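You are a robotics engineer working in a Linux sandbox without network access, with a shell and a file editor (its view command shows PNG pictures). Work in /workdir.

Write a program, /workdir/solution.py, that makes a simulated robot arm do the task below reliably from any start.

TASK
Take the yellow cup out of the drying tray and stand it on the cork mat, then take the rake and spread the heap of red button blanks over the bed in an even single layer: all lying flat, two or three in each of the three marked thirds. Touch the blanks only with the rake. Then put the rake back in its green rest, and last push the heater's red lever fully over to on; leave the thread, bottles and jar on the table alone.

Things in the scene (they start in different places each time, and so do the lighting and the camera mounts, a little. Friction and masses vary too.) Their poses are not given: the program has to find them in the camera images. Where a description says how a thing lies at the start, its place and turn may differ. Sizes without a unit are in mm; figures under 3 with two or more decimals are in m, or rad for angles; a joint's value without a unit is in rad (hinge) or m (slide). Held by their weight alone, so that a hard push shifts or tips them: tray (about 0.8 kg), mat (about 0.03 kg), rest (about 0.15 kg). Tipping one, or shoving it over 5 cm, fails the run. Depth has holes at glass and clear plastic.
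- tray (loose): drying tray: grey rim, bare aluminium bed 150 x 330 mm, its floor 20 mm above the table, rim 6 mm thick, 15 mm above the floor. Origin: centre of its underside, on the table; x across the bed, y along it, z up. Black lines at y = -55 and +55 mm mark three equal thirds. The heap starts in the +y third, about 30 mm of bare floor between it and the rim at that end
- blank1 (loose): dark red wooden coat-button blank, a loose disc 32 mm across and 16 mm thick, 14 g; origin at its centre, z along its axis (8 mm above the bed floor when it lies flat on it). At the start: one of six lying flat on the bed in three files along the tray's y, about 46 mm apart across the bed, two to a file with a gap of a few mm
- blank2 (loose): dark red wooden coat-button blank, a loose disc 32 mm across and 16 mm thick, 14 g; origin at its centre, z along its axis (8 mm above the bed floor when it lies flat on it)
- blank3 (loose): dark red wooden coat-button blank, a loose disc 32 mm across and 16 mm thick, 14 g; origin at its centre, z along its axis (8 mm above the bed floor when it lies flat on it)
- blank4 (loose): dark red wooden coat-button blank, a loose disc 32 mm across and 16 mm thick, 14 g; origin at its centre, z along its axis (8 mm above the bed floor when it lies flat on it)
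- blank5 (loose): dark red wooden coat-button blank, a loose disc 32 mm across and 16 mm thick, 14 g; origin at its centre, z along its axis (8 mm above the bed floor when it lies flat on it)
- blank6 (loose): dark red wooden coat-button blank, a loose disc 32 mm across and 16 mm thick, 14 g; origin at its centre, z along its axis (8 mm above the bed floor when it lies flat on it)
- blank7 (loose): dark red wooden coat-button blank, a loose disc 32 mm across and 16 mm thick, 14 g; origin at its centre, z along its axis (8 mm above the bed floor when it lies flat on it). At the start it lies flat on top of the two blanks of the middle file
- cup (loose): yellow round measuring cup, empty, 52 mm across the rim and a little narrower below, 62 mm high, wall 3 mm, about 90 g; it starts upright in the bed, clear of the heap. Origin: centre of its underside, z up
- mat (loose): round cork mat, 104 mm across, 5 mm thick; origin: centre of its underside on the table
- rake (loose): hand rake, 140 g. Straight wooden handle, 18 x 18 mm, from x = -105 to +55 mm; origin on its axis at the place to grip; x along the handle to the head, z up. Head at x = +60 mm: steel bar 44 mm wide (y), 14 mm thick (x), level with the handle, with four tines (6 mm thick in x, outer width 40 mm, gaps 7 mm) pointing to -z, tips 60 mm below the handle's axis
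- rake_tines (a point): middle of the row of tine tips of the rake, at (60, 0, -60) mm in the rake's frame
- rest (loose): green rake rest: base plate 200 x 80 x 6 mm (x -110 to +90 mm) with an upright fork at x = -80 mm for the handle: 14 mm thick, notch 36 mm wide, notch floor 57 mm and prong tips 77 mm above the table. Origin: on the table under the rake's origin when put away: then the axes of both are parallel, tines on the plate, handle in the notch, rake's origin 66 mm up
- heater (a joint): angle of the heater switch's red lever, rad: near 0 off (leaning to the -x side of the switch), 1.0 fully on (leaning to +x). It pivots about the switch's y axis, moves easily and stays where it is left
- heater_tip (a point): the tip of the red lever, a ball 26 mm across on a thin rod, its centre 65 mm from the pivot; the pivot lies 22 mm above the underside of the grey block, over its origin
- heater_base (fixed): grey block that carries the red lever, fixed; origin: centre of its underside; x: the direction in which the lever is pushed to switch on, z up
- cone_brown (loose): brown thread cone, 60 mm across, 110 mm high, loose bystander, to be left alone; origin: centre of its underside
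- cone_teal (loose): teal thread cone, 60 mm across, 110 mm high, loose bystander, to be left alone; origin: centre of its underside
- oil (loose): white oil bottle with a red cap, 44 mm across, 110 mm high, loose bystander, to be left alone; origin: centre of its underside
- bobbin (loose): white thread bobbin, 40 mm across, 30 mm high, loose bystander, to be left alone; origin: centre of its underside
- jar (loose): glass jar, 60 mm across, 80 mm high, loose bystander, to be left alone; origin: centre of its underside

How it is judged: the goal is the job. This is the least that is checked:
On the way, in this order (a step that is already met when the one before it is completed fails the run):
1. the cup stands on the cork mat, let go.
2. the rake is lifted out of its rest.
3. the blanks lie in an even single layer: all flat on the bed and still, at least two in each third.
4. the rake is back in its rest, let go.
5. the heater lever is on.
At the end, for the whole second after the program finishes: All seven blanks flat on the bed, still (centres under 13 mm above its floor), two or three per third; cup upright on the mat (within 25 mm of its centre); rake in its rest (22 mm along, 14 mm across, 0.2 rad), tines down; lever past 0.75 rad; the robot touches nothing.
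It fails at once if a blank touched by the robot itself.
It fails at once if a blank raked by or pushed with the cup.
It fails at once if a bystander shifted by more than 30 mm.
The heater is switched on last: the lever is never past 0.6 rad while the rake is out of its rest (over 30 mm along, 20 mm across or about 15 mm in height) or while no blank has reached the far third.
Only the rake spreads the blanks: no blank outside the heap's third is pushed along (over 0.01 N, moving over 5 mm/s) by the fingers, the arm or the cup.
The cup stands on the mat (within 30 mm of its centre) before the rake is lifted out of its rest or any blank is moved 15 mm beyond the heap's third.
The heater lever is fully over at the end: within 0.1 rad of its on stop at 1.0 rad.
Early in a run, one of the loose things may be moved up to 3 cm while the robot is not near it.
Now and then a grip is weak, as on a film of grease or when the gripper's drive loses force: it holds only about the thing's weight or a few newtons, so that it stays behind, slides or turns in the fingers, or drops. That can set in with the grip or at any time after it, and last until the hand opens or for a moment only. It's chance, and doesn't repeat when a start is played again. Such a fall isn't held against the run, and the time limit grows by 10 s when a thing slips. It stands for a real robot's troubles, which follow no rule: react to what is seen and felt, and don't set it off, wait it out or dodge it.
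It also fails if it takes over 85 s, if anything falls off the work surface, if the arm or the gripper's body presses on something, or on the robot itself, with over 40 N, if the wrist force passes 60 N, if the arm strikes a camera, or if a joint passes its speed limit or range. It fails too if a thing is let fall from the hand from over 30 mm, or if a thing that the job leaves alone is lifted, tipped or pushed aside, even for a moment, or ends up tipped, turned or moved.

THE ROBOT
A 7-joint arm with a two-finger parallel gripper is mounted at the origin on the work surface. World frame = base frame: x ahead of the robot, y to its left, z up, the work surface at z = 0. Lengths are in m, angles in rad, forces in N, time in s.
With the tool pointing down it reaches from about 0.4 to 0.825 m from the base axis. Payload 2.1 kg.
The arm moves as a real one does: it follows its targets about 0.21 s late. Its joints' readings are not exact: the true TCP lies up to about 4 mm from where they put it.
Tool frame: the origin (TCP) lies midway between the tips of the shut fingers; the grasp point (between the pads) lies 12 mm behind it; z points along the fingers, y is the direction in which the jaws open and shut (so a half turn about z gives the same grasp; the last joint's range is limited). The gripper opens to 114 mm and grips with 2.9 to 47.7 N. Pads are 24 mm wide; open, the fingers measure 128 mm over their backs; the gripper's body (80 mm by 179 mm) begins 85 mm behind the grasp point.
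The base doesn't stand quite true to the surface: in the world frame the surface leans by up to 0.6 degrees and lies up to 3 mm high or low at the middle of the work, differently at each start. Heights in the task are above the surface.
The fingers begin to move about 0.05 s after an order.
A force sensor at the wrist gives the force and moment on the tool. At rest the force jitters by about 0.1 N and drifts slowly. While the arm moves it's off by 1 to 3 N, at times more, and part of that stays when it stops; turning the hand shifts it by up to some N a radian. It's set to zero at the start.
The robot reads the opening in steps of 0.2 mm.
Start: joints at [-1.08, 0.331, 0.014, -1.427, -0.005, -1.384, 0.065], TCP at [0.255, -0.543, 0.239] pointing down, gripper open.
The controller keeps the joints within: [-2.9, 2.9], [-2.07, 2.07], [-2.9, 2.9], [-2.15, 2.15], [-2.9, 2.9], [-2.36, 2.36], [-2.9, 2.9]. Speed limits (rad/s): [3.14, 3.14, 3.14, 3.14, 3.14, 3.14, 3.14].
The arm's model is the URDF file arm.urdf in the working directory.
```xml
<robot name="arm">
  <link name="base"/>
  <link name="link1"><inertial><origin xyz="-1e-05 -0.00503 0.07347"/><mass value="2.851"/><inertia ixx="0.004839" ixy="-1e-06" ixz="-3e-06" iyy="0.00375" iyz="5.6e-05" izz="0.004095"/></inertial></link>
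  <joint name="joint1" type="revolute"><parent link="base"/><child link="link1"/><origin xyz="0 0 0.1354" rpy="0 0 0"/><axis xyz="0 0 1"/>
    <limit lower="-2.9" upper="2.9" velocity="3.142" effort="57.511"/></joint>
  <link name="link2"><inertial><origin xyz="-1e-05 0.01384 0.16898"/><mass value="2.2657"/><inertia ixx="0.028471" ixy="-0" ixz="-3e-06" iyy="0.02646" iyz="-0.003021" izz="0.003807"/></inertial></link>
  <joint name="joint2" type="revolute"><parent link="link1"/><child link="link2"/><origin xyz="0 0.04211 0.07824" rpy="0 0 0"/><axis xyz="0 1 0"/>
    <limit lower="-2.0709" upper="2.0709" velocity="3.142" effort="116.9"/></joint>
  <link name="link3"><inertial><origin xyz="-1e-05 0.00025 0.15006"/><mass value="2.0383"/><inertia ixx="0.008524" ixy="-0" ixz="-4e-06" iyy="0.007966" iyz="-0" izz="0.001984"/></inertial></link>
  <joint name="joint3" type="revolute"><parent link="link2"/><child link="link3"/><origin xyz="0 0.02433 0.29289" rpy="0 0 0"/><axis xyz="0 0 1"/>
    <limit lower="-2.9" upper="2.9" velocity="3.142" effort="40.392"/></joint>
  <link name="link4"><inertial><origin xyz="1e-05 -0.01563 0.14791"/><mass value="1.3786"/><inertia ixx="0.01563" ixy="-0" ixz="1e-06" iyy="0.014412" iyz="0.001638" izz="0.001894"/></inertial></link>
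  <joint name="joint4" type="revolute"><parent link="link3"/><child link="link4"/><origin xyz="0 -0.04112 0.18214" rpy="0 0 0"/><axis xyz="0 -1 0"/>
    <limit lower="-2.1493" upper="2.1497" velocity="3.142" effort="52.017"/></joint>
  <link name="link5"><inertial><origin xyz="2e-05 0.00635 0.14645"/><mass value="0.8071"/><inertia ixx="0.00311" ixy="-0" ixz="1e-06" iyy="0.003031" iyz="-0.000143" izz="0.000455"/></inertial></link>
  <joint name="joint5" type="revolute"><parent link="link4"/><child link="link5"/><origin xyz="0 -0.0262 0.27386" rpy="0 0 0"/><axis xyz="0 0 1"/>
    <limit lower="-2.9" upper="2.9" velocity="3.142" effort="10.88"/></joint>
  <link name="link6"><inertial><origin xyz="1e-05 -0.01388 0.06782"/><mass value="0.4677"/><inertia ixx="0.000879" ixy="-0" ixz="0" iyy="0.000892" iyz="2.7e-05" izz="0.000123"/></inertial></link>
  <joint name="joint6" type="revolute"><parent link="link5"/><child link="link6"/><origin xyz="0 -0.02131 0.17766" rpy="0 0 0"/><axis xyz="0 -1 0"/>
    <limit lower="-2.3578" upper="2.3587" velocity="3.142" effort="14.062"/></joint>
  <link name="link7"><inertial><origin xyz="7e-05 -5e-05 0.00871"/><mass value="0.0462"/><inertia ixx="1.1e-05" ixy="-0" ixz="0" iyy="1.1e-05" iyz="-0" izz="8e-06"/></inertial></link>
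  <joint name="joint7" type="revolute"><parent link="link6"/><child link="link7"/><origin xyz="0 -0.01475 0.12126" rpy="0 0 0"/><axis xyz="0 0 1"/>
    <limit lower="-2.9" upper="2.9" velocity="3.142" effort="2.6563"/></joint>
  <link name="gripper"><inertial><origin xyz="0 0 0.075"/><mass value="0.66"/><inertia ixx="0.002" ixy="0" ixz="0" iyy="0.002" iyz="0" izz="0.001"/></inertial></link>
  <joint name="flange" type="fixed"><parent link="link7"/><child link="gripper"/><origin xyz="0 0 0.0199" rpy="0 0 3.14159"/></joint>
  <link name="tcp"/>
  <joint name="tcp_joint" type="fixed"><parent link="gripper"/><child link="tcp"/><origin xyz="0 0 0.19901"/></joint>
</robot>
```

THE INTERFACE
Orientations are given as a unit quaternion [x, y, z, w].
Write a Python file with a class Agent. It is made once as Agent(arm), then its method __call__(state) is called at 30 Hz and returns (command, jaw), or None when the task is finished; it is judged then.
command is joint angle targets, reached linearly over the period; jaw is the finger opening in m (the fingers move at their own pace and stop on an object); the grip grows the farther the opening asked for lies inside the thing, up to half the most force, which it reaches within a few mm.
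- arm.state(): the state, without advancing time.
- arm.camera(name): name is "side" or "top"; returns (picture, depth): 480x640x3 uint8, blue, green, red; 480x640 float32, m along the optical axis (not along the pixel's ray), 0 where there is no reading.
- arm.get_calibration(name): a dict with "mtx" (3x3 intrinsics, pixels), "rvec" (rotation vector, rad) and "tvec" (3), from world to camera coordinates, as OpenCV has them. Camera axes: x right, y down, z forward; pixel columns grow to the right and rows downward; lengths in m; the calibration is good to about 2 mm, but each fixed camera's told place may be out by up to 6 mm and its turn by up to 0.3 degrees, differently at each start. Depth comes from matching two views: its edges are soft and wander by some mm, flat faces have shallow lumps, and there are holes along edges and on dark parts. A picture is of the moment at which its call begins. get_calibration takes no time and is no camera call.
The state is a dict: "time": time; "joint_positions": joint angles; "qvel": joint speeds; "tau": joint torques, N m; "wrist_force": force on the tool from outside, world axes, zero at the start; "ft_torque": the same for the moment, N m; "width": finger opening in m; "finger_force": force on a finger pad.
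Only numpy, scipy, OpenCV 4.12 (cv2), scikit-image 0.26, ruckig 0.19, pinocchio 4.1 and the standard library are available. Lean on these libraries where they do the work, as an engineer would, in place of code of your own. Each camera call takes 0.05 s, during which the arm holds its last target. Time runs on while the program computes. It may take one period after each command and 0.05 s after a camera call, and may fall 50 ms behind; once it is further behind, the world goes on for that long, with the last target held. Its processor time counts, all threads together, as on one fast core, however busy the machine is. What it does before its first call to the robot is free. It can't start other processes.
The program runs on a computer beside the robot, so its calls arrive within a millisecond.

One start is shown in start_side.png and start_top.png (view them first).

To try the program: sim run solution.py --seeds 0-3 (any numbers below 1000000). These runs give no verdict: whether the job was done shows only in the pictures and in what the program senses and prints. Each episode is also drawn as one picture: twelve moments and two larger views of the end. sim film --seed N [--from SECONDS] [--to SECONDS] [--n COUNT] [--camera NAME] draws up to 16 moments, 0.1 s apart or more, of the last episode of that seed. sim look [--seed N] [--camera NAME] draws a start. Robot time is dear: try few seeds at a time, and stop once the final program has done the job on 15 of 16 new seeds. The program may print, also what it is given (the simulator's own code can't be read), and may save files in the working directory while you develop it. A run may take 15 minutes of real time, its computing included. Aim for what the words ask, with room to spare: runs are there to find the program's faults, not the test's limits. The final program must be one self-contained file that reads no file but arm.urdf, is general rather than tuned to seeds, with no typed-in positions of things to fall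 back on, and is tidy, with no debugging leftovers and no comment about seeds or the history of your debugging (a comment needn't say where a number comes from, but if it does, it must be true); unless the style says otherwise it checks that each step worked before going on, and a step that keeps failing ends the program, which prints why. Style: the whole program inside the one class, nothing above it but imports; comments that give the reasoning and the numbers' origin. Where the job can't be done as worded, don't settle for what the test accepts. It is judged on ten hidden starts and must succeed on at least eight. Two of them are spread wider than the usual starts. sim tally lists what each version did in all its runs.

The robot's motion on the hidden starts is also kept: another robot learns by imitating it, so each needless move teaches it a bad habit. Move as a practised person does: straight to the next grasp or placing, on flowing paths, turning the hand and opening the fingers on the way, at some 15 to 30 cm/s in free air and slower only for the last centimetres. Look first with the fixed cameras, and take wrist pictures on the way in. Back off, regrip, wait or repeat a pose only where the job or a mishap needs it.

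View /workdir/start_side.png

View /workdir/start_top.png

```bash
cd /workdir; ls -la; sim --help; cat arm.urdf | head -50; nproc; python3 -c "import matplotlib; print(matplotlib.__version__)"; python3 -c "import mujoco"
```

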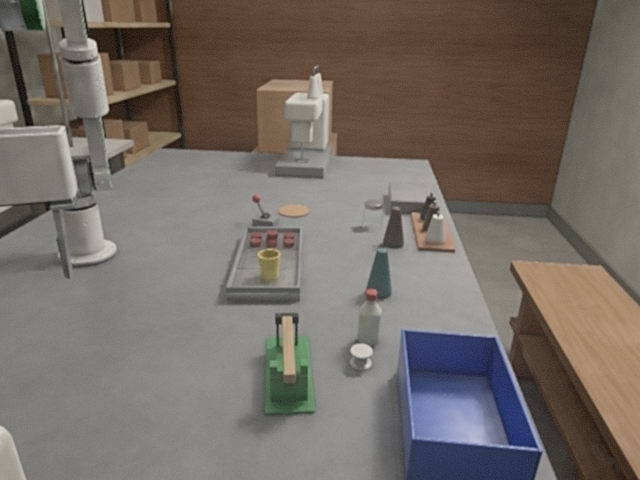

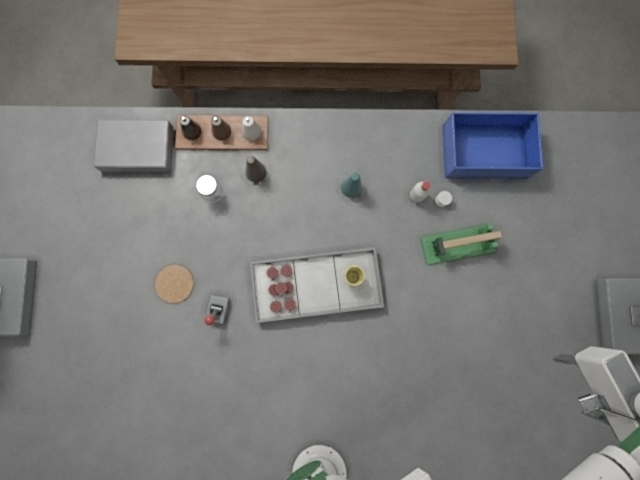

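```text
total 756
drwxr-xr-x  3 agent agent   4096 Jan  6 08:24 .
drwxr-xr-x 23 root  root    4096 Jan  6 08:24 ..
-rw-r--r--  1 agent agent   3466 Jan  1  1970 arm.urdf
drwxr-xr-x  2 agent agent   4096 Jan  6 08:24 pics
-rw-r--r--  1 agent agent 410082 Jan  1  1970 start_side.png
-rw-r--r--  1 agent agent 343394 Jan  1  1970 start_top.png
usage: sim [-h] {run,look,film,tally} ...

positional arguments:
  {run,look,film,tally}

options:
  -h, --help            show this help message and exit
<robot name="arm">
  <link name="base"/>
  <link name="link1"><inertial><origin xyz="-1e-05 -0.00503 0.07347"/><mass value="2.851"/><inertia ixx="0.004839" ixy="-1e-06" ixz="-3e-06" iyy="0.00375" iyz="5.6e-05" izz="0.004095"/></inertial></link>
  <joint name="joint1" type="revolute"><parent link="base"/><child link="link1"/><origin xyz="0 0 0.1354" rpy="0 0 0"/><axis xyz="0 0 1"/>
    <limit lower="-2.9" upper="2.9" velocity="3.142" effort="57.511"/></joint>
  <link name="link2"><inertial><origin xyz="-1e-05 0.01384 0.16898"/><mass value="2.2657"/><inertia ixx="0.028471" ixy="-0" ixz="-3e-06" iyy="0.02646" iyz="-0.003021" izz="0.003807"/></inertial></link>
  <joint name="joint2" type="revolute"><parent link="link1"/><child link="link2"/><origin xyz="0 0.04211 0.07824" rpy="0 0 0"/><axis xyz="0 1 0"/>
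    <limit lower="-2.0709" upper="2.0709" velocity="3.142" effort="116.9"/></joint>
  <link name="link3"><inertial><origin xyz="-1e-05 0.00025 0.15006"/><mass value="2.0383"/><inertia ixx="0.008524" ixy="-0" ixz="-4e-06" iyy="0.007966" iyz="-0" izz="0.001984"/></inertial></link>
  <joint name="joint3" type="revolute"><parent link="link2"/><child link="link3"/><origin xyz="0 0.02433 0.29289" rpy="0 0 0"/><axis xyz="0 0 1"/>
    <limit lower="-2.9" upper="2.9" velocity="3.142" effort="40.392"/></joint>
  <link name="link4"><inertial><origin xyz="1e-05 -0.01563 0.14791"/><mass value="1.3786"/><inertia ixx="0.01563" ixy="-0" ixz="1e-06" iyy="0.014412" iyz="0.001638" izz="0.001894"/></inertial></link>
  <joint name="joint4" type="revolute"><parent link="link3"/><child link="link4"/><origin xyz="0 -0.04112 0.18214" rpy="0 0 0"/><axis xyz="0 -1 0"/>
    <limit lower="-2.1493" upper="2.1497" velocity="3.142" effort="52.017"/></joint>
  <link name="link5"><inertial><origin xyz="2e-05 0.00635 0.14645"/><mass value="0.8071"/><inertia ixx="0.00311" ixy="-0" ixz="1e-06" iyy="0.003031" iyz="-0.000143" izz="0.000455"/></inertial></link>
  <joint name="joint5" type="revolute"><parent link="link4"/><child link="link5"/><origin xyz="0 -0.0262 0.27386" rpy="0 0 0"/><axis xyz="0 0 1"/>
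    <limit lower="-2.9" upper="2.9" velocity="3.142" effort="10.88"/></joint>
  <link name="link6"><inertial><origin xyz="1e-05 -0.01388 0.06782"/><mass value="0.4677"/><inertia ixx="0.000879" ixy="-0" ixz="0" iyy="0.000892" iyz="2.7e-05" izz="0.000123"/></inertial></link>
  <joint name="joint6" type="revolute"><parent link="link5"/><child link="link6"/><origin xyz="0 -0.02131 0.17766" rpy="0 0 0"/><axis xyz="0 -1 0"/>
    <limit lower="-2.3578" upper="2.3587" velocity="3.142" effort="14.062"/></joint>
  <link name="link7"><inertial><origin xyz="7e-05 -5e-05 0.00871"/><mass value="0.0462"/><inertia ixx="1.1e-05" ixy="-0" ixz="0" iyy="1.1e-05" iyz="-0" izz="8e-06"/></inertial></link>
  <joint name="joint7" type="revolute"><parent link="link6"/><child link="link7"/><origin xyz="0 -0.01475 0.12126" rpy="0 0 0"/><axis xyz="0 0 1"/>
    <limit lower="-2.9" upper="2.9" velocity="3.142" effort="2.6563"/></joint>
  <link name="gripper"><inertial><origin xyz="0 0 0.075"/><mass value="0.66"/><inertia ixx="0.002" ixy="0" ixz="0" iyy="0.002" iyz="0" izz="0.001"/></inertial></link>
  <joint name="flange" type="fixed"><parent link="link7"/><child link="gripper"/><origin xyz="0 0 0.0199" rpy="0 0 3.14159"/></joint>
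  <link name="tcp"/>
  <joint name="tcp_joint" type="fixed"><parent link="gripper"/><child link="tcp"/><origin xyz="0 0 0.19901"/></joint>
</robot>4
Traceback (most recent call last):
  File "<string>", line 1, in <module>
    import matplotlib; print(matplotlib.__version__)
    ^^^^^^^^^^^^^^^^^
ModuleNotFoundError: No module named 'matplotlib'
```

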